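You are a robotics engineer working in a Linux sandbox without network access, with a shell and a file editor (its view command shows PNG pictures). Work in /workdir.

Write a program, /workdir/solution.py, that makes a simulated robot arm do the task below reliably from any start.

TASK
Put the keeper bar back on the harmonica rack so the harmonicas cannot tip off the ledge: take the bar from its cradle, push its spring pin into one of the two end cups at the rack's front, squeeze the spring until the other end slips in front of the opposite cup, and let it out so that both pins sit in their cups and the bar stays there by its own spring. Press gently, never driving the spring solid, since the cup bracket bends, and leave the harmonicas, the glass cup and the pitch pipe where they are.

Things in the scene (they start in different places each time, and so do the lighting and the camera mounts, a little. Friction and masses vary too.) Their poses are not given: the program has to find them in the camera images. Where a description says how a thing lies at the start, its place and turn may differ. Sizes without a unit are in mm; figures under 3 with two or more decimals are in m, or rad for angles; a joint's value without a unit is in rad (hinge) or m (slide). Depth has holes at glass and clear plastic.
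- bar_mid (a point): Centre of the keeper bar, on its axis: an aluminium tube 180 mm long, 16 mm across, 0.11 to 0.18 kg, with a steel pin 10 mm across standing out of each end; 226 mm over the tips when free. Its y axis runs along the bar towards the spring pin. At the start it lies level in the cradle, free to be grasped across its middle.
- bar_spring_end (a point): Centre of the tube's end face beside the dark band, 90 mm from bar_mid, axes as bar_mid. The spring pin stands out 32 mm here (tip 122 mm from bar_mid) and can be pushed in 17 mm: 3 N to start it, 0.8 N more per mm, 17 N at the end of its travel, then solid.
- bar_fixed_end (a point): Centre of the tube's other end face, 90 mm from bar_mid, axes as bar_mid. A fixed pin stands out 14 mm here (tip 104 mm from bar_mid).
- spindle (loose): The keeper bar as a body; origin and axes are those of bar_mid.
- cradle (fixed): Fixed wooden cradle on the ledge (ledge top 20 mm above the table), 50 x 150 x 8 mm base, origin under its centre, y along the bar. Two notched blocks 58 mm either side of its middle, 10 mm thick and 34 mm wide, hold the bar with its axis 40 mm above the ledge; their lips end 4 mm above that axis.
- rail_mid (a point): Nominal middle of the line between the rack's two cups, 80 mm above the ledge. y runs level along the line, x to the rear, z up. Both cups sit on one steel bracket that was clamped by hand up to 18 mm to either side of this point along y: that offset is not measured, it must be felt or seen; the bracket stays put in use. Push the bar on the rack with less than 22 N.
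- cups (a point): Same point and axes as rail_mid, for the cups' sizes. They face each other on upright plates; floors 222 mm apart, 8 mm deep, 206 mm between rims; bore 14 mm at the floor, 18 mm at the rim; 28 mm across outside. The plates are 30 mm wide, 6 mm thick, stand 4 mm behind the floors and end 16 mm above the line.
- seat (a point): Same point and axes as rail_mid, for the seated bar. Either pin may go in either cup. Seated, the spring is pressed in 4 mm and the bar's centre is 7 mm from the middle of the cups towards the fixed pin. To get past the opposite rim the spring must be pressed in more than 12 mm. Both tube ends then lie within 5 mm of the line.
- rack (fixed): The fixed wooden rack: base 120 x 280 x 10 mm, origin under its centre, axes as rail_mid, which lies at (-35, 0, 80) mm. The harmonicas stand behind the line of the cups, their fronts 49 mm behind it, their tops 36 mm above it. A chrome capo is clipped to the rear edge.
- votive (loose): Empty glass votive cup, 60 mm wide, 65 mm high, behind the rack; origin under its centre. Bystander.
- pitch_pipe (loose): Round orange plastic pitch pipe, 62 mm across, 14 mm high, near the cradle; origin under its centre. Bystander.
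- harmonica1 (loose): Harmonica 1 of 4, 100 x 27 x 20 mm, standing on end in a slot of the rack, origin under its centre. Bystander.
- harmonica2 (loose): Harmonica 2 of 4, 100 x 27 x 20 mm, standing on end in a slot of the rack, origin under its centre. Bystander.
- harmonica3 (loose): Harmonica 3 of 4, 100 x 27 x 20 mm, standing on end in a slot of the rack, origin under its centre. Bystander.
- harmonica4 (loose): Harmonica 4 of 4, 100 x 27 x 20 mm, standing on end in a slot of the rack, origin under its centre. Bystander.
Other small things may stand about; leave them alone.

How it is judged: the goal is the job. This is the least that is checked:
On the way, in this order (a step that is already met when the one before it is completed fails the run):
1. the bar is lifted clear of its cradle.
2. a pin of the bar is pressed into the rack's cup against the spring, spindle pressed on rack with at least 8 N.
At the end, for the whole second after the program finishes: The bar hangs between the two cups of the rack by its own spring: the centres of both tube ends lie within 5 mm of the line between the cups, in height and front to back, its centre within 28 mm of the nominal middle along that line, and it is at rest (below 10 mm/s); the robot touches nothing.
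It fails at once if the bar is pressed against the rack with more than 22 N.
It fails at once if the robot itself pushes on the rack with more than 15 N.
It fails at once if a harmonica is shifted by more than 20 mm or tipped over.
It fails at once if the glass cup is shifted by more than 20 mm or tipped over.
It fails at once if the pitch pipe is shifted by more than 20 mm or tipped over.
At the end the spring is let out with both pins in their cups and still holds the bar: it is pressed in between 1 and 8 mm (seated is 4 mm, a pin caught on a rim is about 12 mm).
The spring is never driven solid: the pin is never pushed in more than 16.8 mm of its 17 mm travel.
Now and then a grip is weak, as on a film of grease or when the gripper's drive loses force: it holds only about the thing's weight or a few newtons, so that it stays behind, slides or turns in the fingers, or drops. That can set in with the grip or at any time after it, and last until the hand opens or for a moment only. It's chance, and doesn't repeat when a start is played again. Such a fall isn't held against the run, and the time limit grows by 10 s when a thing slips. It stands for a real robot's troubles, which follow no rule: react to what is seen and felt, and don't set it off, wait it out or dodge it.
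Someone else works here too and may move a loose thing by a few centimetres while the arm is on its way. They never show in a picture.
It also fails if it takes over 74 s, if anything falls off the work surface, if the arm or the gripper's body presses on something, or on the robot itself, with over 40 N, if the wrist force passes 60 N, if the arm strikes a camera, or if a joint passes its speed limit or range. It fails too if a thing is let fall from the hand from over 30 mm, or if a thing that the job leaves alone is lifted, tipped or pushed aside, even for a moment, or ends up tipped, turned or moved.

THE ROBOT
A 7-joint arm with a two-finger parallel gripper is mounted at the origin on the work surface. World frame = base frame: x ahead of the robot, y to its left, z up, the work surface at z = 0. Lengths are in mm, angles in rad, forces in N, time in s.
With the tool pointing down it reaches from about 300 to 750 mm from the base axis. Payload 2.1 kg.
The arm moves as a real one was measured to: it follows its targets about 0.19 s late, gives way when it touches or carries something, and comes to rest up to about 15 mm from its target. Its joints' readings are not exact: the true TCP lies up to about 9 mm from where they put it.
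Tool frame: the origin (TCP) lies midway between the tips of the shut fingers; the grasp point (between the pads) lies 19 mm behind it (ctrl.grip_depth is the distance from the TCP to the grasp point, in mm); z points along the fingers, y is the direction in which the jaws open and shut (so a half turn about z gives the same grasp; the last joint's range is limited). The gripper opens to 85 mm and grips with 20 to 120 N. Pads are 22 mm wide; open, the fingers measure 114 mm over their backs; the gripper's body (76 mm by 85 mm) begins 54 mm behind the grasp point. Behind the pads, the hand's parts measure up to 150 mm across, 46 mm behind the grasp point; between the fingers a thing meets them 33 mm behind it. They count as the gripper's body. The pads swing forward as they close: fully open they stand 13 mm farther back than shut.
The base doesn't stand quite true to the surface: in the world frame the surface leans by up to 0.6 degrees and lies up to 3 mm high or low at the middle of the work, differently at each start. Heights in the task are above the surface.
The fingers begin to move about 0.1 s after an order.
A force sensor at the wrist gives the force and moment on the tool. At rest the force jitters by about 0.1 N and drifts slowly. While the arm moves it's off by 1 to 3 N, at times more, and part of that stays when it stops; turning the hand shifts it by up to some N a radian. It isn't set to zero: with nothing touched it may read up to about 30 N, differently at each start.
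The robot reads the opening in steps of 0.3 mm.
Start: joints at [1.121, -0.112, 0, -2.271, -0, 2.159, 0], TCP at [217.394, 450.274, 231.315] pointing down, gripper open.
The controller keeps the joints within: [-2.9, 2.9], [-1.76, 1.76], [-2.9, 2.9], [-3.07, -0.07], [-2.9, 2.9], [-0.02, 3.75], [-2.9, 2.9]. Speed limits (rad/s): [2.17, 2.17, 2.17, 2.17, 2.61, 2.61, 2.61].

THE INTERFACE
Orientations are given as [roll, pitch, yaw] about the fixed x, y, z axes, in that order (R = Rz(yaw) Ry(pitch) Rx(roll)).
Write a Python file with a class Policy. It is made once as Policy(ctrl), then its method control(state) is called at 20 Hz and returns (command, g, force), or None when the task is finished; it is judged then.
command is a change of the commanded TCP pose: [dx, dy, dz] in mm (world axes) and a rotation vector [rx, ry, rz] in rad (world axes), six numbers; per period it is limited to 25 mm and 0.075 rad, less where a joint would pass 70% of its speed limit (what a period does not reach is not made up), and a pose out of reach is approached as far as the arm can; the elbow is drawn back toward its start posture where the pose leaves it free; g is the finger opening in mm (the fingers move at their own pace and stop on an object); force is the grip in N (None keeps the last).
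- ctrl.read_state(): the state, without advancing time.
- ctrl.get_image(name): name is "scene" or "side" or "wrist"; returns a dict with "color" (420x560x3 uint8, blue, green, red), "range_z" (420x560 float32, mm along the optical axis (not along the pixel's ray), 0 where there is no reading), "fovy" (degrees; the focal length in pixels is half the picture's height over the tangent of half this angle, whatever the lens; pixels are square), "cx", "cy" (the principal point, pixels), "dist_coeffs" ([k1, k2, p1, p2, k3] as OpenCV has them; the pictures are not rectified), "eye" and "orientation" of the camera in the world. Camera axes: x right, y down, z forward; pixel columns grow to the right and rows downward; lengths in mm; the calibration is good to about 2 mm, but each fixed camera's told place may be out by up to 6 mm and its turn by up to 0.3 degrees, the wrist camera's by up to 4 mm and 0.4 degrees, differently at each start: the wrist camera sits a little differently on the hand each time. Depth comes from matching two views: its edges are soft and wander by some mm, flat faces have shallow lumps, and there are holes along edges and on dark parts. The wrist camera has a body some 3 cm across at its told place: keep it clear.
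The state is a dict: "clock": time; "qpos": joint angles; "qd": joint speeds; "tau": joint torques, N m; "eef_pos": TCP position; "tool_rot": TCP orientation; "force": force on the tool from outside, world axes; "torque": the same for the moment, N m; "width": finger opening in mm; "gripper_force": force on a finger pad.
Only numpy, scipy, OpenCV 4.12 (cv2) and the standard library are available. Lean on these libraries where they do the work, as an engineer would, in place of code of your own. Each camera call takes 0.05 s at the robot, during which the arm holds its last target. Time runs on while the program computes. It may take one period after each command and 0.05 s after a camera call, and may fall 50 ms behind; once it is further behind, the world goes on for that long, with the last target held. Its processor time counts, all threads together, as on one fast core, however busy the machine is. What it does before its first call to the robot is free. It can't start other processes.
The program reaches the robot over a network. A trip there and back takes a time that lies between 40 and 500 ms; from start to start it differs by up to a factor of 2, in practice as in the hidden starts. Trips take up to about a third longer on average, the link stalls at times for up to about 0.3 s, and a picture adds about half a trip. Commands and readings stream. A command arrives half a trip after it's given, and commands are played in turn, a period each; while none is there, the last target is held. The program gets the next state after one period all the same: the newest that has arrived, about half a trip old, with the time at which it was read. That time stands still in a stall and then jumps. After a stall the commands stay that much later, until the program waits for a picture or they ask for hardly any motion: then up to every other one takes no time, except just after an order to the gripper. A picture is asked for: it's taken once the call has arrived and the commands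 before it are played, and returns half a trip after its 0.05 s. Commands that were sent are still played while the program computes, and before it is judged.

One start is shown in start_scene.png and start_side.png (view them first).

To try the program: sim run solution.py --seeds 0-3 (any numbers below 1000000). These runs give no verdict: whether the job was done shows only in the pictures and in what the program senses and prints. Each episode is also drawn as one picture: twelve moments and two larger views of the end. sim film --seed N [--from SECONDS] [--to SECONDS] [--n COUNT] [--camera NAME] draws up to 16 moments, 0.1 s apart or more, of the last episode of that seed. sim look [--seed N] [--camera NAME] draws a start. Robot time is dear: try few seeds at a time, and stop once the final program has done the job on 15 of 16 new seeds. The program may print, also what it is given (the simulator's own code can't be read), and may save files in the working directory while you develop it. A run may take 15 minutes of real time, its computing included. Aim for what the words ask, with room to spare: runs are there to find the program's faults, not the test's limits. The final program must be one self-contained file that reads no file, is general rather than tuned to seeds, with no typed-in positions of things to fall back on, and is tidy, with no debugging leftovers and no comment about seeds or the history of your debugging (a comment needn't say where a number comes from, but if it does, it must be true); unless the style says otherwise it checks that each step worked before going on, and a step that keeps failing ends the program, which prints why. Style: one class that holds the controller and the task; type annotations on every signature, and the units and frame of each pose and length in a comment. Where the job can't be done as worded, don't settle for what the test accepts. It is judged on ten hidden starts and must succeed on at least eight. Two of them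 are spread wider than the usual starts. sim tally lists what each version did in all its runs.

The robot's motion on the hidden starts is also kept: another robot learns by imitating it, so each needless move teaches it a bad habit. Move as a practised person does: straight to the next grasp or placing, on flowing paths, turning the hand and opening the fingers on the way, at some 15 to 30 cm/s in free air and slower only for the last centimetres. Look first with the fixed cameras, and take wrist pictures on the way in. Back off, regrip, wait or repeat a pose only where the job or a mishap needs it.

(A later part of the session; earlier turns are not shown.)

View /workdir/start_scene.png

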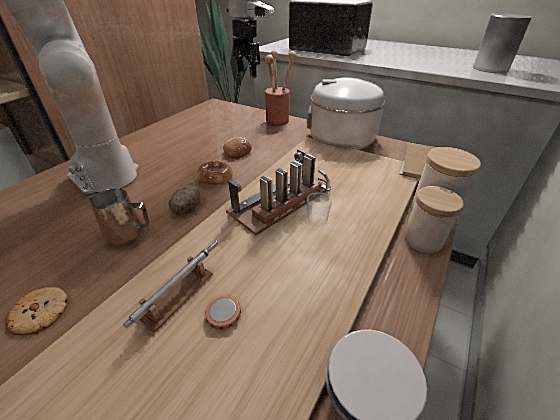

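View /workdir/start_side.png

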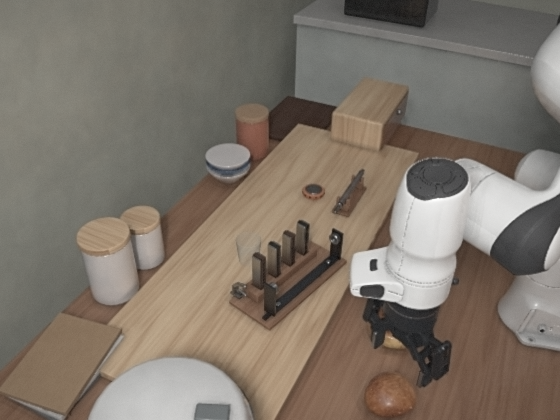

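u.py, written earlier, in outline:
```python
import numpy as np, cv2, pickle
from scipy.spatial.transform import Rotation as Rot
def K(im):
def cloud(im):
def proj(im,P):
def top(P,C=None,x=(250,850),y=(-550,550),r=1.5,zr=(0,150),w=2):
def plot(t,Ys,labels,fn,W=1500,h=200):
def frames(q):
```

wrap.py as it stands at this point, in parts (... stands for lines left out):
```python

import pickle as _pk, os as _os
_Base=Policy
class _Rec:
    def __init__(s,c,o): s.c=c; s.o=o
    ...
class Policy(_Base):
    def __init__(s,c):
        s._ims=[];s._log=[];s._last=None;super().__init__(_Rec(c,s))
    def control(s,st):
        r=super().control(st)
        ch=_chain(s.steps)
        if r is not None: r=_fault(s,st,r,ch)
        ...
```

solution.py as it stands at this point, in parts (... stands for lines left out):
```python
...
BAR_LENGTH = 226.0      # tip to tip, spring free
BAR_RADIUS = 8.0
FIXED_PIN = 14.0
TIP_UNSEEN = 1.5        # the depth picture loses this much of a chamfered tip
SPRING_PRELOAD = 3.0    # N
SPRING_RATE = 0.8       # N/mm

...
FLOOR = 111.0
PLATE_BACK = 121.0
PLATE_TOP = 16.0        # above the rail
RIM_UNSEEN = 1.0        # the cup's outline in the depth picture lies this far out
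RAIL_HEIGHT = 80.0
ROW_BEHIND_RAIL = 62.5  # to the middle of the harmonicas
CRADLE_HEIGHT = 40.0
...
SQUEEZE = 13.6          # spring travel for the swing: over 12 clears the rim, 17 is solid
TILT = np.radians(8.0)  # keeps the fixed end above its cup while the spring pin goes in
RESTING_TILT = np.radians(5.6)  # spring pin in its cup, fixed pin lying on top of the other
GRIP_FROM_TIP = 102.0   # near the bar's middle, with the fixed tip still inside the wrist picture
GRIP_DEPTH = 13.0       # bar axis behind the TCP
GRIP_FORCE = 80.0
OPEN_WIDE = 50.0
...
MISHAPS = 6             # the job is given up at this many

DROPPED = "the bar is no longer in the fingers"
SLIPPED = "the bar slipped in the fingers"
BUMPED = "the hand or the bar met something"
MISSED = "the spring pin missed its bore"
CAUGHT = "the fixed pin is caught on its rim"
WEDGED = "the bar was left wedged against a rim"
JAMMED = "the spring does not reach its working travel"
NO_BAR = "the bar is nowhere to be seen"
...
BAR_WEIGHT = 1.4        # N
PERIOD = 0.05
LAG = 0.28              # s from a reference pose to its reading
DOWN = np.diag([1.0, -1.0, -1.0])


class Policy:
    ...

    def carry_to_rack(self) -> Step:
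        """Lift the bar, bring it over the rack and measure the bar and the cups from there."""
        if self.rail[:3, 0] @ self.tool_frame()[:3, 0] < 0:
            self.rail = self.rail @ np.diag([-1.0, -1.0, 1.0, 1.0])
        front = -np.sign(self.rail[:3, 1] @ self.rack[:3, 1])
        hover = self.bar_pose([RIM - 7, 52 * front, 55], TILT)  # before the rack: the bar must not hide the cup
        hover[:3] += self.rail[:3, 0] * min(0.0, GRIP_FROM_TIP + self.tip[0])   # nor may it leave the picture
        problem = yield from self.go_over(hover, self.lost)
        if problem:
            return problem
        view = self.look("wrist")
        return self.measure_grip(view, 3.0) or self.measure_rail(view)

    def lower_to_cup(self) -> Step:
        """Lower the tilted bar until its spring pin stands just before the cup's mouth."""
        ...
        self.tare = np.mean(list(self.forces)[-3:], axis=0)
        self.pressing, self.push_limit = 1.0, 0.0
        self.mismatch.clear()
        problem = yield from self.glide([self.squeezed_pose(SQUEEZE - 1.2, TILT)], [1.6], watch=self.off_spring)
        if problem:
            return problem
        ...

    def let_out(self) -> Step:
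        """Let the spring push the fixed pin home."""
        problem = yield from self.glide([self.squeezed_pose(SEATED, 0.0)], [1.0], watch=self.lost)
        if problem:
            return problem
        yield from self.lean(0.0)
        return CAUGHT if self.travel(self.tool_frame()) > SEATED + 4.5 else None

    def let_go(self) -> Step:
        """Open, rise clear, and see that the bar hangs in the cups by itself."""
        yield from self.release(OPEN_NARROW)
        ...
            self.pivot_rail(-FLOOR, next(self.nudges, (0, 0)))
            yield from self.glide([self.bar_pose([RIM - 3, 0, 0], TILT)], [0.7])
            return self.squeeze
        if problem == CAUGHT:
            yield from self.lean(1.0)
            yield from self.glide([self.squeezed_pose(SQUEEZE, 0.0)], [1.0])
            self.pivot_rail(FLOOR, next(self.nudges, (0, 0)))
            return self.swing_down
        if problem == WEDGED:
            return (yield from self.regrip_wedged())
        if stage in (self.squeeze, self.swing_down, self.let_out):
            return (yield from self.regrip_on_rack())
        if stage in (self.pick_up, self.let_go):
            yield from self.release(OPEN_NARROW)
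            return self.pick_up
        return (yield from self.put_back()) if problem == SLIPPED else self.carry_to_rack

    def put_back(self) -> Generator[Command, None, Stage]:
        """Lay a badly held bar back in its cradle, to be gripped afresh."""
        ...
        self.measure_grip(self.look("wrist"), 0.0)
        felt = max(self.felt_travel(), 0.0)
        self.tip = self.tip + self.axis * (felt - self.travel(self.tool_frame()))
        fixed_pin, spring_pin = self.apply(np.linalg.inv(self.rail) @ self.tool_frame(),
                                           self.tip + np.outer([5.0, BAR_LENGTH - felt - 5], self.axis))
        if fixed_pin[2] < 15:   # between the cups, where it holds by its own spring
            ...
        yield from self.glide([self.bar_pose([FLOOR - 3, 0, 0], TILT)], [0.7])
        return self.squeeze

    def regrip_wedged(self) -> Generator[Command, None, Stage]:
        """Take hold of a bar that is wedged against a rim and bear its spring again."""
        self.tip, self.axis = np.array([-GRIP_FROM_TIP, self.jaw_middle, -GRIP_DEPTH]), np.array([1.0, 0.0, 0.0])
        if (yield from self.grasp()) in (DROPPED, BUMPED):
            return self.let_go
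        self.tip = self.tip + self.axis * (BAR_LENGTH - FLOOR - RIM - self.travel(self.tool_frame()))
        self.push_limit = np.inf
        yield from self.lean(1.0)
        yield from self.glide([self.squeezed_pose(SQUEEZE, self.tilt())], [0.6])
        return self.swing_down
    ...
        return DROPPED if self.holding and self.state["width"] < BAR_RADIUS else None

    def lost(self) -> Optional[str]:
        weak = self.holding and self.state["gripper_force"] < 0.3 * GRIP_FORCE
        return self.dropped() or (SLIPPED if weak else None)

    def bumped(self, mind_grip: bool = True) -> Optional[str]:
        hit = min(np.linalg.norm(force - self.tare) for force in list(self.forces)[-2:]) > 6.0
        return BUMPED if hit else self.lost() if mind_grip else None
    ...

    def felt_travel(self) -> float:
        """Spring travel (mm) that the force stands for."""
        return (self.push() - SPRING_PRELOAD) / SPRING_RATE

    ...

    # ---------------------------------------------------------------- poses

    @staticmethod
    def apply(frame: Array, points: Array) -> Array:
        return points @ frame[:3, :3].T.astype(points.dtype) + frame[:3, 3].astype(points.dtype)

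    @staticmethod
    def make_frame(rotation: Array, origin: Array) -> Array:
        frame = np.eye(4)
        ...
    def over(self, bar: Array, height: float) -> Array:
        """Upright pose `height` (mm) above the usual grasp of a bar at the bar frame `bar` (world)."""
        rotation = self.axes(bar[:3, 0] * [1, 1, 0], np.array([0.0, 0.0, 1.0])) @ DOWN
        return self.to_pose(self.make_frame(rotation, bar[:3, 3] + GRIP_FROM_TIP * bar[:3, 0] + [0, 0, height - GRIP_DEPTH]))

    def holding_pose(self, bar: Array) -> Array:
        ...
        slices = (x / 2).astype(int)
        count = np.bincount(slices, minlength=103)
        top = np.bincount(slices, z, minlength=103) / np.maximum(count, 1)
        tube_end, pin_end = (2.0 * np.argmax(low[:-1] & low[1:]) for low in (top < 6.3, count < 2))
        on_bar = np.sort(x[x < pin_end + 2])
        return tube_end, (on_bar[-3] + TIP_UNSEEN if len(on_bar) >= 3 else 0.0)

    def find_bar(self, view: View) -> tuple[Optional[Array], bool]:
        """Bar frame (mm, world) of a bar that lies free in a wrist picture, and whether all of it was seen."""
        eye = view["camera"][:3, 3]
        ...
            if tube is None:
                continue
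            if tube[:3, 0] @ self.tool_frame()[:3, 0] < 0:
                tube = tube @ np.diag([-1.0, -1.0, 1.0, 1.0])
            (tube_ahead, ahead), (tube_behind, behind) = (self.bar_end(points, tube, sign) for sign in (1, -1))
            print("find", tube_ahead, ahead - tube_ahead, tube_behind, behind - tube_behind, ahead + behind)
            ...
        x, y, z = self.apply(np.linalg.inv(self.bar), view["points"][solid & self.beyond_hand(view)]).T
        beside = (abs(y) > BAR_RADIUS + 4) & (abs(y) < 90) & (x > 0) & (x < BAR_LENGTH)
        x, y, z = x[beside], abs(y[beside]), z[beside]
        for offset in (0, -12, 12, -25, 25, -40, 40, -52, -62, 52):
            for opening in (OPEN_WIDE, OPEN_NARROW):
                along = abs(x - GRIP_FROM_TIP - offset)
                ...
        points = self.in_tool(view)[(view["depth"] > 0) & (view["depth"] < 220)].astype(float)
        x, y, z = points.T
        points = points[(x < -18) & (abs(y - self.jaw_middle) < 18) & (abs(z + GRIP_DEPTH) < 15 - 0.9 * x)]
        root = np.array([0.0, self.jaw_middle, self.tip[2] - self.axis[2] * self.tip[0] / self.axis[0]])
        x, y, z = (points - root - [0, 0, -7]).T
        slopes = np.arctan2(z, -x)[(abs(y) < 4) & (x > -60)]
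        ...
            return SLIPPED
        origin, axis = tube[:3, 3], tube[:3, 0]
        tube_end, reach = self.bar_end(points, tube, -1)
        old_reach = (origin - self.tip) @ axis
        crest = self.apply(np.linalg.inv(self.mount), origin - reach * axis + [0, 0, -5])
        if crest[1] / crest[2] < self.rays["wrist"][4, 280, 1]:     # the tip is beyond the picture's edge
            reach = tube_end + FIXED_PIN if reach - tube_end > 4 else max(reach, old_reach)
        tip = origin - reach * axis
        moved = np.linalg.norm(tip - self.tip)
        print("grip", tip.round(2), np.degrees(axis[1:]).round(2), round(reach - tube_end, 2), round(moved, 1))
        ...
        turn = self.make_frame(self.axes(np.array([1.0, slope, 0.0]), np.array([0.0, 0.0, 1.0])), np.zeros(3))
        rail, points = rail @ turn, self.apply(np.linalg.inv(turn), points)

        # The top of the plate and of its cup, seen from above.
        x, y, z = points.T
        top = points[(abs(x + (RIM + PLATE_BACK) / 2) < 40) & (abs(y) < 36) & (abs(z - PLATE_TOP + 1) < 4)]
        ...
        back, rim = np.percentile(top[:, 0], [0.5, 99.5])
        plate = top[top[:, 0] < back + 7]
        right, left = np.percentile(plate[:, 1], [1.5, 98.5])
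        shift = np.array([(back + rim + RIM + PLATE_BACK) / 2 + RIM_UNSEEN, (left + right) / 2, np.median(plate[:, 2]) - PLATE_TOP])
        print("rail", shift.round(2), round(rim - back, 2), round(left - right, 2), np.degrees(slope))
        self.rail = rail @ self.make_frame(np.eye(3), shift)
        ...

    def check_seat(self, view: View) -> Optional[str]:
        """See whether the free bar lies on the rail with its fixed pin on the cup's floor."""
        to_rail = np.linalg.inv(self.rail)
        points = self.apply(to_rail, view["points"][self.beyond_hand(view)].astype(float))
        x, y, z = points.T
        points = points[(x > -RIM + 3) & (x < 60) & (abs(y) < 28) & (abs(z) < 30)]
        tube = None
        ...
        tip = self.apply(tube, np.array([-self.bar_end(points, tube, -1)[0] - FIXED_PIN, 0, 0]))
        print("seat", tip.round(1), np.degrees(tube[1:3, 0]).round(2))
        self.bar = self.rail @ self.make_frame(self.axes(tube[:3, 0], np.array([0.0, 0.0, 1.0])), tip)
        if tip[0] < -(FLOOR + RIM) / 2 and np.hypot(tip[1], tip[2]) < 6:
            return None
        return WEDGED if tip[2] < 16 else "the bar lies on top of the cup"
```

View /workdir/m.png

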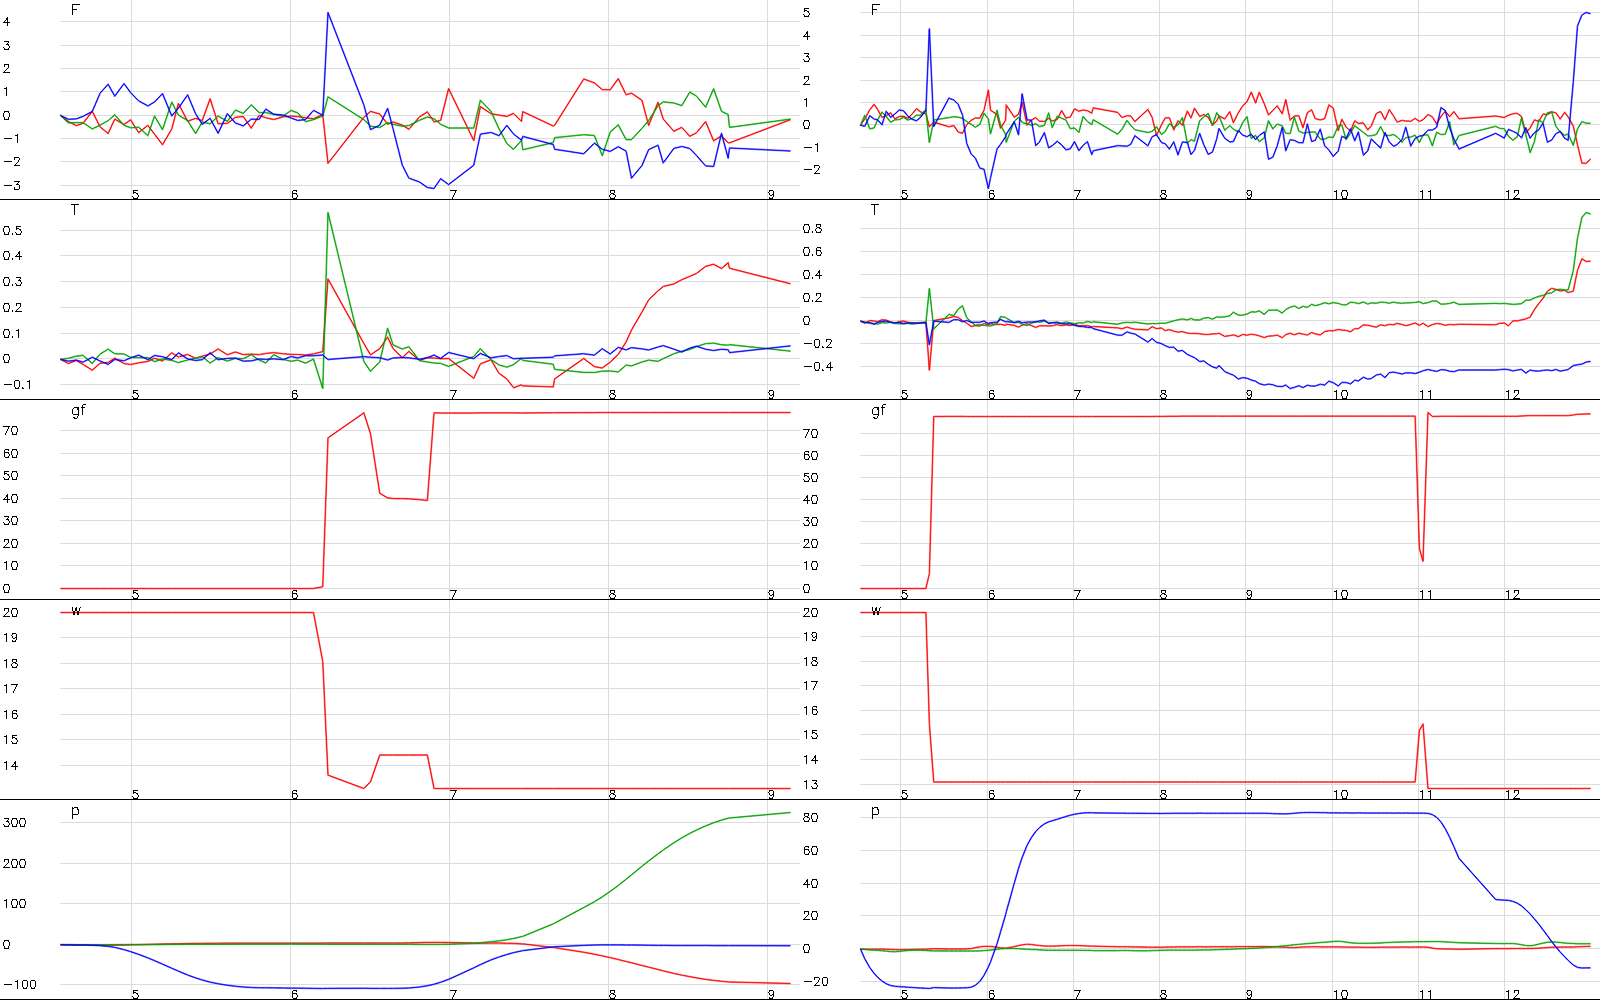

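```bash
cd /workdir; python3 - <<'E'
from u import *
import glob
r=[];g=[]
for f in sorted(glob.glob('data/[bcd]_*.pkl')+glob.glob('data/f[1236]_*.pkl')):
    log,ims=pickle.load(open(f,'rb'))
    h=[l['st']['gripper_force'] for l in log if any(k in l['ch'] for k in('carry','lower','squeeze/','swing','press')) and 'recover' not in l['ch']]
    if not h: continue
    g.append(round(min(h[1:])))
    i=[k for k,l in enumerate(log) if 'carry' in l['ch']][0];z0=log[i]['st']['eef_pos'][2]
    a=[l['st'] for l in log[:i] if 8<l['st']['eef_pos'][2]-z0<80 and np.linalg.norm(l['st']['eef_pos'][:2]-log[i]['st']['eef_pos'][:2])<10];b=[l['st'] for l in log[i:i+25] if 8<l['st']['eef_pos'][2]-z0<80 and np.linalg.norm(l['st']['eef_pos'][:2]-log[i]['st']['eef_pos'][:2])<10]
    if not b: continue
    R=Rot.from_euler('xyz',log[i]['st']['tool_rot']).as_matrix();m=lambda L,k:np.mean([s[k] for s in L],0)@R
    r.append(np.r_[m(b,'force')-m(a,'force'),m(b,'torque')-m(a,'torque')])
print(g);print(np.mean(r,0).round(4),(np.std(r,0)/len(r)**.5).round(4))
E
```

```text
[78, 61, 78, 78, 78, 78, 78, 78, 78, 78, 78, 78, 78, 78, 78, 78, 78, 78, 78, 78, 78, 78, 78, 78, 78, 78, 78, 78, 78, 0]
[ 0.0121 -0.0502  1.534  -0.0035 -0.0193  0.0025] [0.0612 0.0576 0.1069 0.0028 0.0052 0.0006]
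```

```bash
cd /workdir; python3 - <<'E'
import re
s=open('solution.py').read()
def R(a,b):
    global s
    assert a in s,a
    s=s.replace(a,b)
def B(a,b,new):
    global s
    i=s.index(a);j=s.index(b,i) if b else len(s);s=s[:i]+new+s[j:]
s=re.sub(r' *print\("(find|grip|rail|seat)".*\n','',s)
B("RIM_UNSEEN =","RAIL_HEIGHT =","");R(" + RIM_UNSEEN","")
B("TIP_UNSEEN =","SPRING_PRELOAD","")
B("GRIP_FROM_TIP =","GRIP_DEPTH =",'''GRIP_FROM_TIP = 112.0   # from the fixed tip to about where the bar balances
VIEW_FROM_TIP = 100.0   # TCP from the fixed tip for pictures that must show that end and its cup
''')
R("bar[:3, 3] + GRIP_FROM_TIP * bar[:3, 0]","bar[:3, 3] + VIEW_FROM_TIP * bar[:3, 0]")
R("min(0.0, GRIP_FROM_TIP + self.tip[0])","min(0.0, VIEW_FROM_TIP + self.tip[0])")
R("(0, -12, 12, -25, 25, -40, 40, -52, -62, 52)","(0, -12, 12, -25, 25, -40, 40, -55, -70)")
R('CAUGHT = "the fixed pin is caught on its rim"\n','')
B("        if problem == CAUGHT:","        if problem == WEDGED","")
B("        problem = yield from self.glide([self.squeezed_pose(SEATED","    def let_go",'''        problem = yield from self.glide([self.squeezed_pose(SEATED, 0.0)], [1.0], watch=self.dropped)
        return problem or (yield from self.lean(0.0))

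''')
R("if stage in (self.squeeze, self.swing_down, self.let_out):","if stage in (self.squeeze, self.swing_down):")
R("SQUEEZE - 1.2","SQUEEZE - 2.0")
R("< 0.3 * GRIP_FORCE","< 0.65 * GRIP_FORCE")
R('''        if self.rail[:3, 0] @ self.tool_frame()[:3, 0] < 0:
            self.rail = self.rail @ np.diag([-1.0, -1.0, 1.0, 1.0])
''','''        if self.rail[:3, 0] @ self.tool_frame()[:3, 0] < 0:
            self.rail = self.rail @ HALF_TURN
        if self.pin_in_cup():
            yield from self.draw_out()
''')
R("tube = tube @ np.diag([-1.0, -1.0, 1.0, 1.0])","tube = tube @ HALF_TURN")
R("DOWN = np.diag([1.0, -1.0, -1.0])\n","DOWN = np.diag([1.0, -1.0, -1.0])               # tool axes at zero roll, pitch and yaw\nHALF_TURN = np.diag([-1.0, -1.0, 1.0, 1.0])     # about a frame's z axis\n")
R('''        return self.measure_grip(view, 3.0) or self.measure_rail(view)
''','''        return self.measure_grip(view, 20.0) or self.badly_held() or self.measure_rail(view)
''')
R("        return (yield from self.put_back()) if problem == SLIPPED else self.carry_to_rack\n",'''        yield from self.settle(0.0, 0.2)
        if problem == SLIPPED or self.lost():
            return (yield from self.put_back())
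        return self.carry_to_rack
''')
R('SLIPPED = "the bar','WEAK = "the grip has gone weak"\nSLIPPED = "the bar')
R("(SLIPPED if weak else None)","(WEAK if weak else None)")
R('''    def bumped(''','''    def badly_held(self) -> Optional[str]:
        """Whether the bar has turned too far, or sunk too near the fingertips, to be pressed on the rack."""
        return SLIPPED if abs(self.axis[2]) > 0.18 or self.grip_root()[2] > -2.0 else None

    def grip_root(self) -> Array:
        """Point (mm, tool) where the held bar's axis passes between the pads."""
        return self.tip - self.axis * self.tip[0] / self.axis[0]

    def pin_in_cup(self) -> bool:
        x, y, z = self.apply(np.linalg.inv(self.rail) @ self.tool_frame(), self.tip + BAR_LENGTH * self.axis)
        return RIM - 3 < x < PLATE_BACK + SQUEEZE and np.hypot(y, z) < 8

    def bumped(''')
R("root = np.array([0.0, self.jaw_middle, self.tip[2] - self.axis[2] * self.tip[0] / self.axis[0]])","root = self.grip_root()")
B("        fixed_pin, spring_pin = ","    def regrip_wedged",'''        if self.apply(np.linalg.inv(self.rail) @ self.tool_frame(), self.tip)[2] < 15:
            yield from self.ease_off()      # between the cups it holds by its own spring
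            return self.let_go
        if not self.pin_in_cup():
            yield from self.ease_off()
            yield from self.draw_out()
            return (yield from self.put_back())
        resting = [FLOOR, 0.0, -2.0]
        yield from self.glide([self.squeezed_pose(0.0, self.tilt()), self.bar_pose(resting, RESTING_TILT)],
                              [0.3 + felt / 15, 0.7], 0.3)
        self.pressing = 0.0
        yield from self.settle(1.5, 0.6)
        yield from self.release(OPEN_LOOSE)
        self.tip, self.axis = np.array([self.tip[0], self.jaw_middle, -GRIP_DEPTH]), np.array([1.0, 0.0, 0.0])
        yield from self.glide([self.bar_pose(resting, RESTING_TILT)], [0.7])
        yield from self.settle(2.0, 0.4)
        if (yield from self.grip()) == DROPPED:
            return (yield from self.recover(self.squeeze, DROPPED))
        self.measure_grip(self.look("wrist"), 0.0)
        yield from self.glide([self.bar_pose([FLOOR - 3, 0, 0], TILT)], [0.7])
        return self.squeeze

    def draw_out(self) -> Step:
        """Draw the spring pin back out of its cup."""
        return (yield from self.glide([self.bar_pose([RIM - 7, 0, 0], max(self.tilt(), TILT))], [0.8]))

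''')
R('''        self.tip = self.tip + self.axis * (BAR_LENGTH - FLOOR - RIM - self.travel(self.tool_frame()))
        self.push_limit = np.inf
''','''        wedged = BAR_LENGTH - FLOOR - RIM
        self.tip = self.tip + self.axis * (wedged - self.travel(self.tool_frame()))
        self.pose = self.to_pose(self.tool_frame())
        self.push_limit = np.inf
''')
B("        tube_end, pin_end = (2.0","    def find_bar",'''        step, end = (max(np.argmax(low[:-1] & low[1:]), 1) for low in (top < 6.5, count < 2))
        share = np.clip((top[step - 1] - 6.5) / max(top[step - 1] - top[step], 0.1), 0.0, 1.0)
        return 2.0 * (step - 0.5 + share), x[x < 2.0 * end + 2].max(initial=0.0) + 1.0

''')
B("        old_reach = ","        tip = origin - reach",'''        if reach - tube_end > 4:
            reach = tube_end + FIXED_PIN
        else:   # the tube runs out of the picture
            reach = max(tube_end + FIXED_PIN - 4, (origin - self.tip) @ axis)
''')
B("        # The top of the plate and","    @staticmethod\n    def profile_blur",'''        shift, whole = self.cup_shift(points, 36.0)
        self.rail = rail @ self.make_frame(np.eye(3), shift)
        return None if whole else "the cup is not in plain sight"

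    @staticmethod
    def cup_shift(points: Array, margin: float) -> tuple[Array, bool]:
        """Shift of the fixed pin's cup from its place, sought within `margin`, and whether all of it was seen.

        The cup and its plate are taken by their outline from above; `points` and results in mm, rail.
        """
        x, y, z = points.T
        top = points[(abs(x + (RIM + PLATE_BACK) / 2) < margin) & (abs(y) < margin + 12) & (abs(z - PLATE_TOP + 1) < 4)]
        if len(top) < 150:
            return np.zeros(3), False
        back, rim = np.percentile(top[:, 0], [0.5, 99.5])
        plate = top[top[:, 0] < back + 7]
        right, left = np.percentile(plate[:, 1], [1.5, 98.5])
        shift = np.array([(back + rim + RIM + PLATE_BACK) / 2, (left + right) / 2, np.median(plate[:, 2]) - PLATE_TOP])
        return shift, abs(rim - back - (PLATE_BACK - RIM)) < 4 and 24 < left - right < 33

''')
R("self.cup_shift(points, 36.0)","self.cup_shift(points, 32.0)")
R('''        to_rail = np.linalg.inv(self.rail)
        points = self.apply(to_rail, view["points"][self.beyond_hand(view)].astype(float))
''','''        seen = view["points"][self.beyond_hand(view)].astype(float)
        shift, whole = self.cup_shift(self.apply(np.linalg.inv(self.rail), seen), 14.0)
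        if whole:
            self.rail = self.rail @ self.make_frame(np.eye(3), [shift[0], 0, 0])
            self.pivot_rail(FLOOR, shift[1:])
        to_rail = np.linalg.inv(self.rail)
        points = self.apply(to_rail, seen)
''')
R("np.hypot(tip[1], tip[2]) < 6:","np.hypot(tip[1], tip[2]) < 9:")
open('solution.py','w').write(s)
w=open('wrap.py').read()
w=w.replace("    def control(s,st):\n        r=super()",'''    def measure_grip(s,v,a):
        r=super().measure_grip(v,a);print('grip',s.tip.round(1),np.degrees(s.axis[1:]).round(2));return r
    def check_seat(s,v):
        r=super().check_seat(v);print('seat',(np.linalg.inv(s.rail)@s.bar)[:3,3].round(1));return r
    def control(s,st):
        r=super()''').replace("_Base=Policy","np.set_printoptions(suppress=True)\n_Base=Policy")
open('wrap.py','w').write(w)
E
cat solution.py
```

```text
"""Take the keeper bar from its cradle and spring it into the two cups of the harmonica rack.

Lengths are in mm, angles in rad, forces in N and times in s unless a comment says otherwise.
  world  the robot's base frame, as the joint readings have it.
  tool   origin at the TCP, z along the fingers. The bar is held along x with its spring pin
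         towards +x, so that the wrist camera sees the fixed pin and the cup that it goes into.
  bar    origin at the fixed pin's tip, x towards the spring pin.
  rail   origin midway between the cups, x towards the spring pin's cup, z up.
  pose   [x, y, z, roll, pitch, yaw] of the tool in the world; zero roll and pitch point down.
  frame  4x4 matrix that takes points of the named frame into the world.
"""
from collections import deque
from typing import Any, Callable, Generator, Optional, Sequence

import cv2
import numpy as np
from scipy.optimize import minimize_scalar
from scipy.spatial import KDTree
from scipy.spatial.transform import Rotation

Array = np.ndarray
Command = tuple[Array, float, float]
Step = Generator[Command, None, Optional[str]]  # returns what went wrong, or None
Stage = Callable[[], Step]
Watch = Callable[[], Optional[str]]
View = dict[str, Any]

# The bar (mm).
BAR_LENGTH = 226.0      # tip to tip, spring free
BAR_RADIUS = 8.0
FIXED_PIN = 14.0
SPRING_PRELOAD = 3.0    # N
SPRING_RATE = 0.8       # N/mm

# The rack and the cradle: distances from the middle of the rail, heights above the ledge (mm).
RIM = 103.0
FLOOR = 111.0
PLATE_BACK = 121.0
PLATE_TOP = 16.0        # above the rail
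RAIL_HEIGHT = 80.0
ROW_BEHIND_RAIL = 62.5  # to the middle of the harmonicas
CRADLE_HEIGHT = 40.0
LEDGE_HEIGHT = 20.0     # above the table
SEATED = 4.0            # spring travel with both pins on their floors

# The way the job is done (mm, rad, N).
SQUEEZE = 13.6          # spring travel for the swing: over 12 clears the rim, 17 is solid
TILT = np.radians(8.0)  # keeps the fixed end above its cup while the spring pin goes in
RESTING_TILT = np.radians(5.6)  # spring pin in its cup, fixed pin lying on top of the other
GRIP_FROM_TIP = 112.0   # from the fixed tip to about where the bar balances
VIEW_FROM_TIP = 100.0   # TCP from the fixed tip for pictures that must show that end and its cup
GRIP_DEPTH = 13.0       # bar axis behind the TCP
GRIP_FORCE = 80.0
OPEN_WIDE = 50.0
OPEN_NARROW = 28.0      # keeps the finger links clear of the harmonicas
OPEN_LOOSE = 22.0       # frees the bar but keeps it from rolling away
LOOK_HEIGHT = 115.0     # TCP above the grasp when a bar is to be seen whole
CARRY_Z = 162.0         # world height of the TCP that takes hand and bar over the rack
SPEED = 240.0           # mm/s, sets the time of a free move
TURN_RATE = 0.6         # rad/s, mean over a free turn
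NUDGES = [(0, 4), (4, -4), (-8, 0), (4, -4), (0, 4)]    # steps in rail y and z round a missed bore
MISHAPS = 6             # the job is given up at this many

DROPPED = "the bar is no longer in the fingers"
WEAK = "the grip has gone weak"
SLIPPED = "the bar slipped in the fingers"
BUMPED = "the hand or the bar met something"
MISSED = "the spring pin missed its bore"
WEDGED = "the bar was left wedged against a rim"
JAMMED = "the spring does not reach its working travel"
NO_BAR = "the bar is nowhere to be seen"
NO_ROOM = "there is no room for the fingers beside the bar"

# The arm: modified Denavit-Hartenberg rows (a mm, d mm, alpha rad) and its servo.
LINKS = [(0, 333, 0), (0, 0, -np.pi / 2), (0, 316, np.pi / 2), (82.5, 0, np.pi / 2),
         (-82.5, 384, -np.pi / 2), (0, 0, np.pi / 2), (88, 0, np.pi / 2)]
FLANGE = 107.0                                                  # mm along the last axis
REACH = 800.0                                                   # mm, searched round the base
JOINT_STIFFNESS = np.diag([40.0, 30, 50, 25, 35, 25, 10])       # N m/rad
JOINT_DAMPING = np.diag([4.0, 6, 5, 5, 3, 2, 1])                # N m s/rad
FLANGE_STIFFNESS = np.diag([400.0, 400, 400, 15, 15, 15])       # N/m, N m/rad
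FLANGE_DAMPING = np.diag([37.0, 37, 37, 2, 2, 2])               # N s/m, N m s/rad
FRICTION = np.array([0.85, 1.0, 0.6, 0.65, 0.75, 0.59, 0.28])   # N m made up for at each joint
ELBOW_RETURN = 0.9      # 1/s, about the rate at which the controller draws the third joint back to zero
HAND_SAG = 2.5          # N of the hand's weight that the servo does not carry
BAR_WEIGHT = 1.4        # N
PERIOD = 0.05
LAG = 0.28              # s from a reference pose to its reading
DOWN = np.diag([1.0, -1.0, -1.0])               # tool axes at zero roll, pitch and yaw
HALF_TURN = np.diag([-1.0, -1.0, 1.0, 1.0])     # about a frame's z axis


class Policy:
    """Runs the job as one generator that yields a command each control period."""

    def __init__(self, ctrl: Any) -> None:
        self.ctrl = ctrl
        self.steps = self.job()
        self.state: dict[str, Any] = {}
        self.rays: dict[str, Array] = {}        # per camera and pixel: (x/z, y/z, 1), camera axes
        self.mount = np.eye(4)                  # wrist camera in the tool frame, mm
        self.jaw_middle = 0.0                   # tool y at which that camera sees the jaws meet, mm

        self.pose = np.zeros(6)                 # reference pose, mm and rad, world
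        self.sent = np.eye(4)                   # commanded tool frame, mm, world
        self.history: deque[Array] = deque(maxlen=30)   # rows of [clock, reference pose]
        self.twist = np.zeros(6)                # reference velocity, m/s and rad/s, world
        self.friction = np.zeros(7)             # N m
        self.trim = np.zeros(7)                 # N m, integral term
        self.opening = OPEN_WIDE                # mm
        self.forces: deque[Array] = deque(maxlen=5)     # latest wrist readings, N, world
        self.tare = np.zeros(3)                 # wrist reading with nothing touched, N, world

        self.rack = np.eye(4)                   # middle of the harmonica row on the ledge, y to the rear
        self.rail = np.eye(4)                   # rail frame, mm, world
        self.cradle = np.eye(4)                 # bar frame of the bar at rest in its cradle, mm, world
        self.bar = np.eye(4)                    # bar frame where the free bar is thought to lie, mm, world
        self.tip = np.zeros(3)                  # fixed tip of the held bar, mm, tool
        self.axis = np.array([1.0, 0.0, 0.0])   # held bar, towards the spring pin, tool
        self.holding = False
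        self.in_cradle = True
        self.pressing = 0.0                     # share of the spring's force that the arm leans against
        self.push_limit = 0.0                   # N, keeps that lean just ahead of the force felt so far
        self.mismatch: deque[float] = deque(maxlen=12)  # felt minus geometric spring travel, mm
        self.nudges = iter(NUDGES)
        self.random = np.random.default_rng(0)

    def control(self, state: dict[str, Any]) -> Optional[Command]:
        self.state = state
        self.forces.append(np.asarray(state["force"], float))
        try:
            return next(self.steps)
        except StopIteration as end:
            print(f"Stopped: {end.value}." if end.value else "The bar is seated in both cups.")
            return None

    # ---------------------------------------------------------------- the job

    def job(self) -> Step:
        self.sent = self.tool_frame()
        self.pose = self.to_pose(self.sent)
        self.measure_hand()
        problem = self.survey()
        if problem:
            return problem
        stages = [self.pick_up, self.carry_to_rack, self.lower_to_cup, self.squeeze,
                  self.swing_down, self.let_out, self.let_go]
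        first: Stage = self.pick_up
        for mishap in range(1, MISHAPS + 1):
            for stage in stages[stages.index(first):]:
                problem = yield from stage()
                if problem:
                    break
            if problem in (None, NO_BAR, NO_ROOM) or mishap == MISHAPS:
                break
            print(f"{self.state['clock']:.1f} s: {problem}; recovering.")
            first = yield from self.recover(stage, problem)
        yield from self.ease_off()
        return problem

    def pick_up(self) -> Step:
        """Look at the bar from above, come down on it and grip it."""
        self.opening = OPEN_WIDE
        view = yield from self.seek_bar()
        if view is None:
            return NO_BAR
        if self.in_cradle and abs(self.bar[2, 3] - self.cradle[2, 3]) < 12:
            self.cradle = self.bar
        self.in_cradle = False
        if not self.choose_grip(view):
            return NO_ROOM
        return (yield from self.grasp())

    def seek_bar(self) -> Generator[Command, None, Optional[View]]:
        """Bring the camera over the bar, searching from higher up if it is not where it was expected."""
        places = [self.bar, self.rail @ self.make_frame(np.eye(3), [-FLOOR, 0, -RAIL_HEIGHT]), self.cradle]
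        goal = self.over(self.bar, LOOK_HEIGHT)
        for _ in range(7):
            yield from self.go_over(goal)
            view = self.look("wrist")
            bar, whole = self.find_bar(view)
            if bar is not None:
                goal = self.over(bar, LOOK_HEIGHT)
                if whole and abs(goal[5] - self.pose[5]) < 0.5 and np.linalg.norm(goal[:3] - self.pose[:3]) < 70:
                    self.bar = bar
                    return view
            elif places:
                goal = self.over(places.pop(0), 2.2 * LOOK_HEIGHT)
            else:
                break
        return None

    def grasp(self) -> Step:
        """Come down on the measured bar and close the fingers on it."""
        goal = self.holding_pose(self.bar)
        self.tare = np.mean(self.forces, axis=0)
        problem = yield from self.glide([goal + [0, 0, 30, 0, 0, 0], goal], [0.9, 0.8], 0.7, self.bumped)
        if problem and self.state["eef_pos"][2] > goal[2] + 5:
            return problem
        yield from self.settle(4.0, 0.4)
        problem = (yield from self.grip()) or self.measure_grip(self.look("wrist"), 8.0)
        yield self.follow(self.pose)
        return problem or self.lost()

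    def grip(self) -> Step:
        self.opening = 0.0
        for _ in range(25):
            yield self.follow(self.pose)
            if self.state["width"] < 2 * BAR_RADIUS + 2 and self.state["gripper_force"] > 0.7 * GRIP_FORCE:
                break
        self.holding = True
        return self.lost()

    def release(self, opening: float) -> Step:
        """Open the fingers to `opening` (mm) and wait until they are off the bar."""
        self.opening, self.holding = opening, False
        for _ in range(20):
            yield self.follow(self.pose)
            if self.state["width"] > min(opening, OPEN_NARROW) - 2:
                break
        return None

    def carry_to_rack(self) -> Step:
        """Lift the bar, bring it over the rack and measure the bar and the cups from there."""
        if self.rail[:3, 0] @ self.tool_frame()[:3, 0] < 0:
            self.rail = self.rail @ HALF_TURN
        if self.pin_in_cup():
            yield from self.draw_out()
        front = -np.sign(self.rail[:3, 1] @ self.rack[:3, 1])
        hover = self.bar_pose([RIM - 7, 52 * front, 55], TILT)  # before the rack: the bar must not hide the cup
        hover[:3] += self.rail[:3, 0] * min(0.0, VIEW_FROM_TIP + self.tip[0])   # nor may it leave the picture
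        problem = yield from self.go_over(hover, self.lost)
        if problem:
            return problem
        view = self.look("wrist")
        return self.measure_grip(view, 20.0) or self.badly_held() or self.measure_rail(view)

    def lower_to_cup(self) -> Step:
        """Lower the tilted bar until its spring pin stands just before the cup's mouth."""
        self.tare = np.mean(self.forces, axis=0)
        path = [self.bar_pose(tip, TILT) for tip in ([RIM - 7, 0, 24], [RIM - 7, 0, 0], [RIM - 2, 0, 0])]
        return (yield from self.glide(path, [0.95, 0.75, 0.55], 0.65, self.bumped))

    def squeeze(self) -> Step:
        """Slide the spring pin into its cup and press it in; the force then tells the true travel."""
        yield from self.settle(2.0, 1.5)
        self.tare = np.mean(list(self.forces)[-3:], axis=0)
        self.pressing, self.push_limit = 1.0, 0.0
        self.mismatch.clear()
        problem = yield from self.glide([self.squeezed_pose(SQUEEZE - 2.0, TILT)], [1.6], watch=self.off_spring)
        if problem:
            return problem
        if len(self.mismatch) < 3:
            return SLIPPED
        self.tip = self.tip + self.axis * np.median(self.mismatch)
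        return None

    def swing_down(self) -> Step:
        """With the spring held in, pivot about its pin until the fixed pin faces the other cup."""
        tilt = self.tilt()
        path = [self.squeezed_pose(SQUEEZE, tilt), self.squeezed_pose(SQUEEZE, 0.0)]
        problem = yield from self.glide(path, [0.9, 1.8], 0.9, self.off_spring)
        if problem:
            return problem
        yield from self.settle(2.0, 1.2)
        return self.off_spring() or (JAMMED if self.tilt() > 0.025 else None)

    def let_out(self) -> Step:
        """Let the spring push the fixed pin home."""
        problem = yield from self.glide([self.squeezed_pose(SEATED, 0.0)], [1.0], watch=self.dropped)
        return problem or (yield from self.lean(0.0))

    def let_go(self) -> Step:
        """Open, rise clear, and see that the bar hangs in the cups by itself."""
        yield from self.release(OPEN_NARROW)
        yield from self.glide([self.over(self.rail @ self.make_frame(np.eye(3), [-FLOOR, 0, 0]), 70.0)], [1.0])
        return self.check_seat(self.look("wrist"))

    # ---------------------------------------------------------------- mishaps

    def recover(self, stage: Stage, problem: str) -> Generator[Command, None, Stage]:
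        """Get back to a known state after `problem` in `stage`; the result is the stage to go on with."""
        if problem == DROPPED:
            self.holding, self.pressing = False, 0.0
            self.bar = self.tool_frame() @ self.make_frame(self.axes(self.axis, DOWN[2]), self.tip)
            self.bar[2, 3] = self.cradle[2, 3]
            yield from self.release(OPEN_NARROW)
            return self.pick_up
        if problem == MISSED:
            self.pressing = 0.0
            self.pivot_rail(-FLOOR, next(self.nudges, (0, 0)))
            yield from self.glide([self.bar_pose([RIM - 3, 0, 0], TILT)], [0.7])
            return self.squeeze
        if problem == WEDGED:
            return (yield from self.regrip_wedged())
        if stage in (self.squeeze, self.swing_down):
            return (yield from self.regrip_on_rack())
        if stage in (self.pick_up, self.let_go):
            yield from self.release(OPEN_NARROW)
            return self.pick_up
        yield from self.settle(0.0, 0.2)
        if problem == SLIPPED or self.lost():
            return (yield from self.put_back())
< truncated lines 304-709 >
... self.survey_rack(points) or self.survey_bar(points)

    def survey_rack(self, points: Array) -> Optional[str]:
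        """Place the rack by its row of harmonica tops; `points` in mm: world x, y and height above the ledge."""
        up = np.array([0.0, 0.0, 1.0])
        rows = [self.outline(group) for group in self.groups(points[points[:, 2] > 103], 40.0)
                if np.percentile(group[:, 2], 95) < 130]
        rows = [(abs(length - 172) + abs(width - 30), middle, along)
                for middle, along, length, width in rows if 100 < length < 230 and width < 70]
        if not rows:
            return "the rack is not in sight"
        _, middle, along = min(rows, key=lambda row: row[0])
        sides = []
        for rack in (self.make_frame(self.axes(sign * along, up), middle) for sign in (1, -1)):
            x, y, z = self.apply(np.linalg.inv(rack), points).T
            plates = (abs(abs(x) - 115) < 35) & (abs(y + ROW_BEHIND_RAIL) < 22) & (abs(z - 88) < 12)
            sides.append((x[plates], rack))
        plates, self.rack = max(sides, key=lambda side: len(side[0]))   # the cup plates mark the front
        offsets = [np.median(x) - np.sign(x[0]) * 114 for x in (plates[plates < 0], plates[plates > 0]) if len(x) >= 8]
        if not offsets:
            return "the rack's cups are not in sight"
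        self.rack[2, 3] = LEDGE_HEIGHT
        self.rail = self.rack @ self.make_frame(np.eye(3), [np.mean(offsets), -ROW_BEHIND_RAIL, RAIL_HEIGHT])
        return None

    def survey_bar(self, points: Array) -> Optional[str]:
        """Place the bar, a lone rod at the cradle's height; `points` as for the rack."""
        up = np.array([0.0, 0.0, 1.0])
        x, y, _ = self.apply(np.linalg.inv(self.rack), points).T
        low = points[((abs(x) > 145) | (abs(y + 20) > 75)) & (abs(points[:, 2] - 45) < 12)]
        low = low[KDTree(points[points[:, 2] > 68][::2, :2]).query(low[:, :2])[0] > 14]     # not a taller thing's flank
        bars = []
        for group in self.groups(low, 20.0):
            group = group[::len(group) // 500 + 1]
            rod = self.longest_rod(group * [1, 1, 0], 11.0)
            if rod.sum() >= 30 and np.percentile(group[rod, 2], 75) > 38:
                middle, along, length, _ = self.outline(group[rod])
                if 120 < length < 320:
                    bars.append((abs(length - 215) + 150 * (1 - rod.mean()), middle, along))
        if not bars:
            return "the bar is not in sight"
        _, middle, along = min(bars, key=lambda bar: bar[0])
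        along = along if along @ self.tool_frame()[:3, 0] > 0 else -along
        tip = middle - along * BAR_LENGTH / 2 + up * (LEDGE_HEIGHT + CRADLE_HEIGHT)
        self.bar = self.cradle = self.make_frame(self.axes(along, up), tip)
        return None

    def fit_tube(self, points: Array, eye: Array, origin: Array, axis: Array) -> Optional[Array]:
        """Refine the line `origin`, `axis` on the bar's tube; all in one frame, mm.

        The result is a frame on the axis, x along it and z towards the camera at `eye`.
        """
        offsets = points - origin
        points = points[np.sum(offsets ** 2, axis=1) - (offsets @ axis) ** 2 < 25.0 ** 2]
        for _ in range(3):
            tube = self.make_frame(self.axes(axis, eye - origin), origin)
            x, y, z = self.apply(np.linalg.inv(tube), points).T
            near = (abs(y) < 14) & (z > 0) & (z < 15) & (abs(x) < 200)
            x, y, z = x[near], y[near], z[near]
            slices = ((x + 200) / 4).astype(int)
            centres = []
            for index in np.flatnonzero(np.bincount(slices, minlength=1) >= 20):
                inside = slices == index
                side, width = y[inside].mean(), y[inside].std() * np.sqrt(12)
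                crest = inside & (abs(y - side) < 4)
                if 11.0 < width < 19.0 and crest.any():
                    rise = np.sqrt(BAR_RADIUS ** 2 - (y[crest] - side) ** 2)
                    centres.append((x[crest].mean(), side, np.mean(z[crest] - rise)))
            if len(centres) < 8:
                return None
            line = cv2.fitLine(np.float32(centres), cv2.DIST_HUBER, 0.3, 0.001, 0.0001).ravel().astype(float)
            origin, axis = self.apply(tube, line[3:]), tube[:3, :3] @ line[:3] * np.sign(line[0])
        return self.make_frame(self.axes(axis, eye - origin), origin)

    def bar_end(self, points: Array, tube: Array, sign: int) -> tuple[float, float]:
        """Where the tube and the pin end, in mm from the origin of `tube` along `sign` times its x axis."""
        x, y, z = self.apply(np.linalg.inv(tube), points).T
        crest = (abs(y) < 2.5) & (z > 2.5) & (z < 11) & (sign * x > 0) & (sign * x < 200)
        x, z = sign * x[crest], z[crest]
        slices = (x / 2).astype(int)
        count = np.bincount(slices, minlength=103)
        top = np.bincount(slices, z, minlength=103) / np.maximum(count, 1)
        step, end = (max(np.argmax(low[:-1] & low[1:]), 1) for low in (top < 6.5, count < 2))
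        share = np.clip((top[step - 1] - 6.5) / max(top[step - 1] - top[step], 0.1), 0.0, 1.0)
        return 2.0 * (step - 0.5 + share), x[x < 2.0 * end + 2].max(initial=0.0) + 1.0

    def find_bar(self, view: View) -> tuple[Optional[Array], bool]:
        """Bar frame (mm, world) of a bar that lies free in a wrist picture, and whether all of it was seen."""
        eye = view["camera"][:3, 3]
        height = cv2.transform(view["points"], np.linalg.inv(self.ledge_frame(view))[2:3])
        height = cv2.medianBlur(np.nan_to_num(height, nan=0.0), 3)
        span = int(30 * view["focal"] / (eye[2] - LEDGE_HEIGHT - CRADLE_HEIGHT)) | 1
        ridge = cv2.morphologyEx(height, cv2.MORPH_TOPHAT, np.ones((span, span), np.uint8)) > 7
        seen = self.beyond_hand(view)
        points = view["points"][seen].astype(float)
        crest = view["points"][ridge & seen & (height > -12) & (height < 125)].astype(float)
        x, y, z = self.apply(np.linalg.inv(self.rack), crest).T
        row = (abs(x) < 150) & (y > -28) & (y < 120)    # the harmonicas, the capo and the glass behind them
        bracket = (abs(y + ROW_BEHIND_RAIL) < 20) & (abs(x) < 145) & ((z < 26) | (abs(x) > 80))
        crest = crest[~row & ~bracket]
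        if len(crest) < 200:
            return None, False

        sample = crest[self.random.choice(len(crest), 600)]
        for _ in range(3):
            inliers = self.longest_rod(sample, 7.0) if len(sample) else np.zeros(0, bool)
            if inliers.sum() < 30:
                break
            line = cv2.fitLine(np.float32(sample[inliers]), cv2.DIST_L2, 0, 0.01, 0.01).ravel().astype(float)
            sample = sample[~inliers]
            tube = self.fit_tube(points, eye, line[3:] - [0, 0, BAR_RADIUS - 2], line[:3])
            if tube is None:
                continue
            if tube[:3, 0] @ self.tool_frame()[:3, 0] < 0:
                tube = tube @ HALF_TURN
            (tube_ahead, ahead), (tube_behind, behind) = (self.bar_end(points, tube, sign) for sign in (1, -1))
            if not 70 < ahead + behind < BAR_LENGTH + 12:
                continue
            whole = ahead + behind > BAR_LENGTH - 12
            if whole and ahead - tube_ahead < behind - tube_behind:
                axis, reach = -tube[:3, 0], ahead
            else:
                axis, reach = tube[:3, 0], behind if whole else (BAR_LENGTH + behind - ahead) / 2
            return self.make_frame(self.axes(axis, np.array([0.0, 0.0, 1.0])), tube[:3, 3] - reach * axis), whole
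        return None, False

    def choose_grip(self, view: View) -> bool:
        """Set `tip`, `axis` and the opening for the grip nearest the bar's middle that leaves the fingers room."""
        solid = cv2.morphologyEx(view["depth"], cv2.MORPH_GRADIENT, np.ones((3, 3), np.uint8)) < 6   # not a soft edge
        x, y, z = self.apply(np.linalg.inv(self.bar), view["points"][solid & self.beyond_hand(view)]).T
        beside = (abs(y) > BAR_RADIUS + 4) & (abs(y) < 90) & (x > 0) & (x < BAR_LENGTH)
        x, y, z = x[beside], abs(y[beside]), z[beside]
        for offset in (0, -12, 12, -25, 25, -40, 40, -55, -70):
            for opening in (OPEN_WIDE, OPEN_NARROW):
                along = abs(x - GRIP_FROM_TIP - offset)
                under_pads = np.sort(z[(along < 14) & (y < opening / 2 + 13)])
                under_links = z[(along < 22) & (y < opening / 2 + 35)]
                depth = min(GRIP_DEPTH, 0.5 - under_pads[-12]) if len(under_pads) >= 12 else 0.0
                under_body = z[(along < 45) & (y < 80)]
                if depth > 5 and np.sum(under_links > 38 - depth) + np.sum(under_body > 58 - depth) < 12:
                    self.tip = np.array([-GRIP_FROM_TIP - offset, self.jaw_middle, -depth])
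                    self.axis, self.opening = np.array([1.0, 0.0, 0.0]), opening
                    return True
        return False

    def measure_grip(self, view: View, allowed: float) -> Optional[str]:
        """Update where the bar lies in the hand; it has slipped if that is over `allowed` (mm) from before."""
        points = self.in_tool(view)[(view["depth"] > 0) & (view["depth"] < 220)].astype(float)
        x, y, z = points.T
        points = points[(x < -18) & (abs(y - self.jaw_middle) < 18) & (abs(z + GRIP_DEPTH) < 15 - 0.9 * x)]
        root = self.grip_root()
        x, y, z = (points - root - [0, 0, -7]).T
        slopes = np.arctan2(z, -x)[(abs(y) < 4) & (x > -60)]
        if len(slopes) < 50:
            return SLIPPED
        axis = np.array([np.cos(np.median(slopes)), 0.0, -np.sin(np.median(slopes))])
        tube = self.fit_tube(points, self.mount[:3, 3], root - 45 * axis, axis)
        if tube is None:
            return SLIPPED
        origin, axis = tube[:3, 3], tube[:3, 0]
        tube_end, reach = self.bar_end(points, tube, -1)
        if reach - tube_end > 4:
            reach = tube_end + FIXED_PIN
        else:   # the tube runs out of the picture
            reach = max(tube_end + FIXED_PIN - 4, (origin - self.tip) @ axis)
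        tip = origin - reach * axis
        moved = np.linalg.norm(tip - self.tip)
        self.tip, self.axis = tip, axis
        return SLIPPED if moved > allowed else None

    def measure_rail(self, view: View) -> Optional[str]:
        """Update the rail from a wrist picture of the rack and of the cup on the camera's side."""
        ledge = self.ledge_frame(view)
        up = ledge[:3, 2]
        origin = self.rail[:3, 3] + up * (RAIL_HEIGHT - (self.rail[:3, 3] - ledge[:3, 3]) @ up)
        rail = self.make_frame(self.axes(self.rail[:3, 0] - up * (self.rail[:3, 0] @ up), up), origin)

        # Leave out the hand, the held bar and the soft edges round them.
        x, _, z = cv2.split(self.in_tool(view))
        hand = (z < self.tip[2] + 6) & (x > self.tip[0] - 2)
        clear = (view["depth"] > 0) & (cv2.dilate(hand.astype(np.uint8), np.ones((9, 9), np.uint8)) == 0)
        points = self.apply(np.linalg.inv(rail), view["points"][clear].astype(float))

        # The rack's long edges give the sharpest height profile when it is taken straight along them.
        rear = np.sign(rail[:3, 1] @ self.rack[:3, 1])
        x, y, z = points.T
        base = points[(abs(x) < 85) & (abs(rear * y - 3) < 45) & (z < 36 - RAIL_HEIGHT)]
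        if len(base) < 1500:
            return "the rack is not where it was seen"
        rough = min(np.linspace(-0.12, 0.12, 13), key=lambda slope: self.profile_blur(slope, base))
        slope = minimize_scalar(self.profile_blur, args=(base,), bounds=(rough - 0.02, rough + 0.02),
                                method="bounded", options={"xatol": 2e-4}).x
        turn = self.make_frame(self.axes(np.array([1.0, slope, 0.0]), np.array([0.0, 0.0, 1.0])), np.zeros(3))
        rail, points = rail @ turn, self.apply(np.linalg.inv(turn), points)

        shift, whole = self.cup_shift(points, 32.0)
        self.rail = rail @ self.make_frame(np.eye(3), shift)
        return None if whole else "the cup is not in plain sight"

    @staticmethod
    def cup_shift(points: Array, margin: float) -> tuple[Array, bool]:
        """Shift of the fixed pin's cup from its place, sought within `margin`, and whether all of it was seen.

        The cup and its plate are taken by their outline from above; `points` and results in mm, rail.
        """
        x, y, z = points.T
        top = points[(abs(x + (RIM + PLATE_BACK) / 2) < margin) & (abs(y) < margin + 12) & (abs(z - PLATE_TOP + 1) < 4)]
        if len(top) < 150:
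            return np.zeros(3), False
        back, rim = np.percentile(top[:, 0], [0.5, 99.5])
        plate = top[top[:, 0] < back + 7]
        right, left = np.percentile(plate[:, 1], [1.5, 98.5])
        shift = np.array([(back + rim + RIM + PLATE_BACK) / 2, (left + right) / 2, np.median(plate[:, 2]) - PLATE_TOP])
        return shift, abs(rim - back - (PLATE_BACK - RIM)) < 4 and 24 < left - right < 33

    @staticmethod
    def profile_blur(slope: float, points: Array) -> float:
        """Scatter (mm^2) of the heights of `points` (mm) about their profile taken along the line y = slope * x."""
        x, y, z = points.T
        across = y - slope * x + 80
        bins = across.astype(int)
        count = np.bincount(bins)
        middles, means = (np.bincount(bins, values)[count > 0] / count[count > 0] for values in (across, z))
        return np.minimum((z - np.interp(across, middles, means)) ** 2, 25.0).mean()

    def check_seat(self, view: View) -> Optional[str]:
        """See whether the free bar lies on the rail with its fixed pin on the cup's floor."""
        seen = view["points"][self.beyond_hand(view)].astype(float)
        shift, whole = self.cup_shift(self.apply(np.linalg.inv(self.rail), seen), 14.0)
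        if whole:
            self.rail = self.rail @ self.make_frame(np.eye(3), [shift[0], 0, 0])
            self.pivot_rail(FLOOR, shift[1:])
        to_rail = np.linalg.inv(self.rail)
        points = self.apply(to_rail, seen)
        x, y, z = points.T
        points = points[(x > -RIM + 3) & (x < 60) & (abs(y) < 28) & (abs(z) < 30)]
        tube = None
        if len(points) > 500:
            line = cv2.fitLine(np.float32(points[::5]), cv2.DIST_HUBER, 0, 0.01, 0.01).ravel().astype(float)
            eye = self.apply(to_rail, view["camera"][:3, 3])
            tube = self.fit_tube(points, eye, line[3:] - [0, 0, BAR_RADIUS - 2], line[:3] * np.sign(line[0]))
        if tube is None:
            self.bar = self.rail @ self.make_frame(np.eye(3), [-FLOOR, 0, CRADLE_HEIGHT - RAIL_HEIGHT])
            return "the bar did not stay on the rack"
        tip = self.apply(tube, np.array([-self.bar_end(points, tube, -1)[0] - FIXED_PIN, 0, 0]))
        self.bar = self.rail @ self.make_frame(self.axes(tube[:3, 0], np.array([0.0, 0.0, 1.0])), tip)
        if tip[0] < -(FLOOR + RIM) / 2 and np.hypot(tip[1], tip[2]) < 9:
            return None
        return WEDGED if tip[2] < 16 else "the bar lies on top of the cup"
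```

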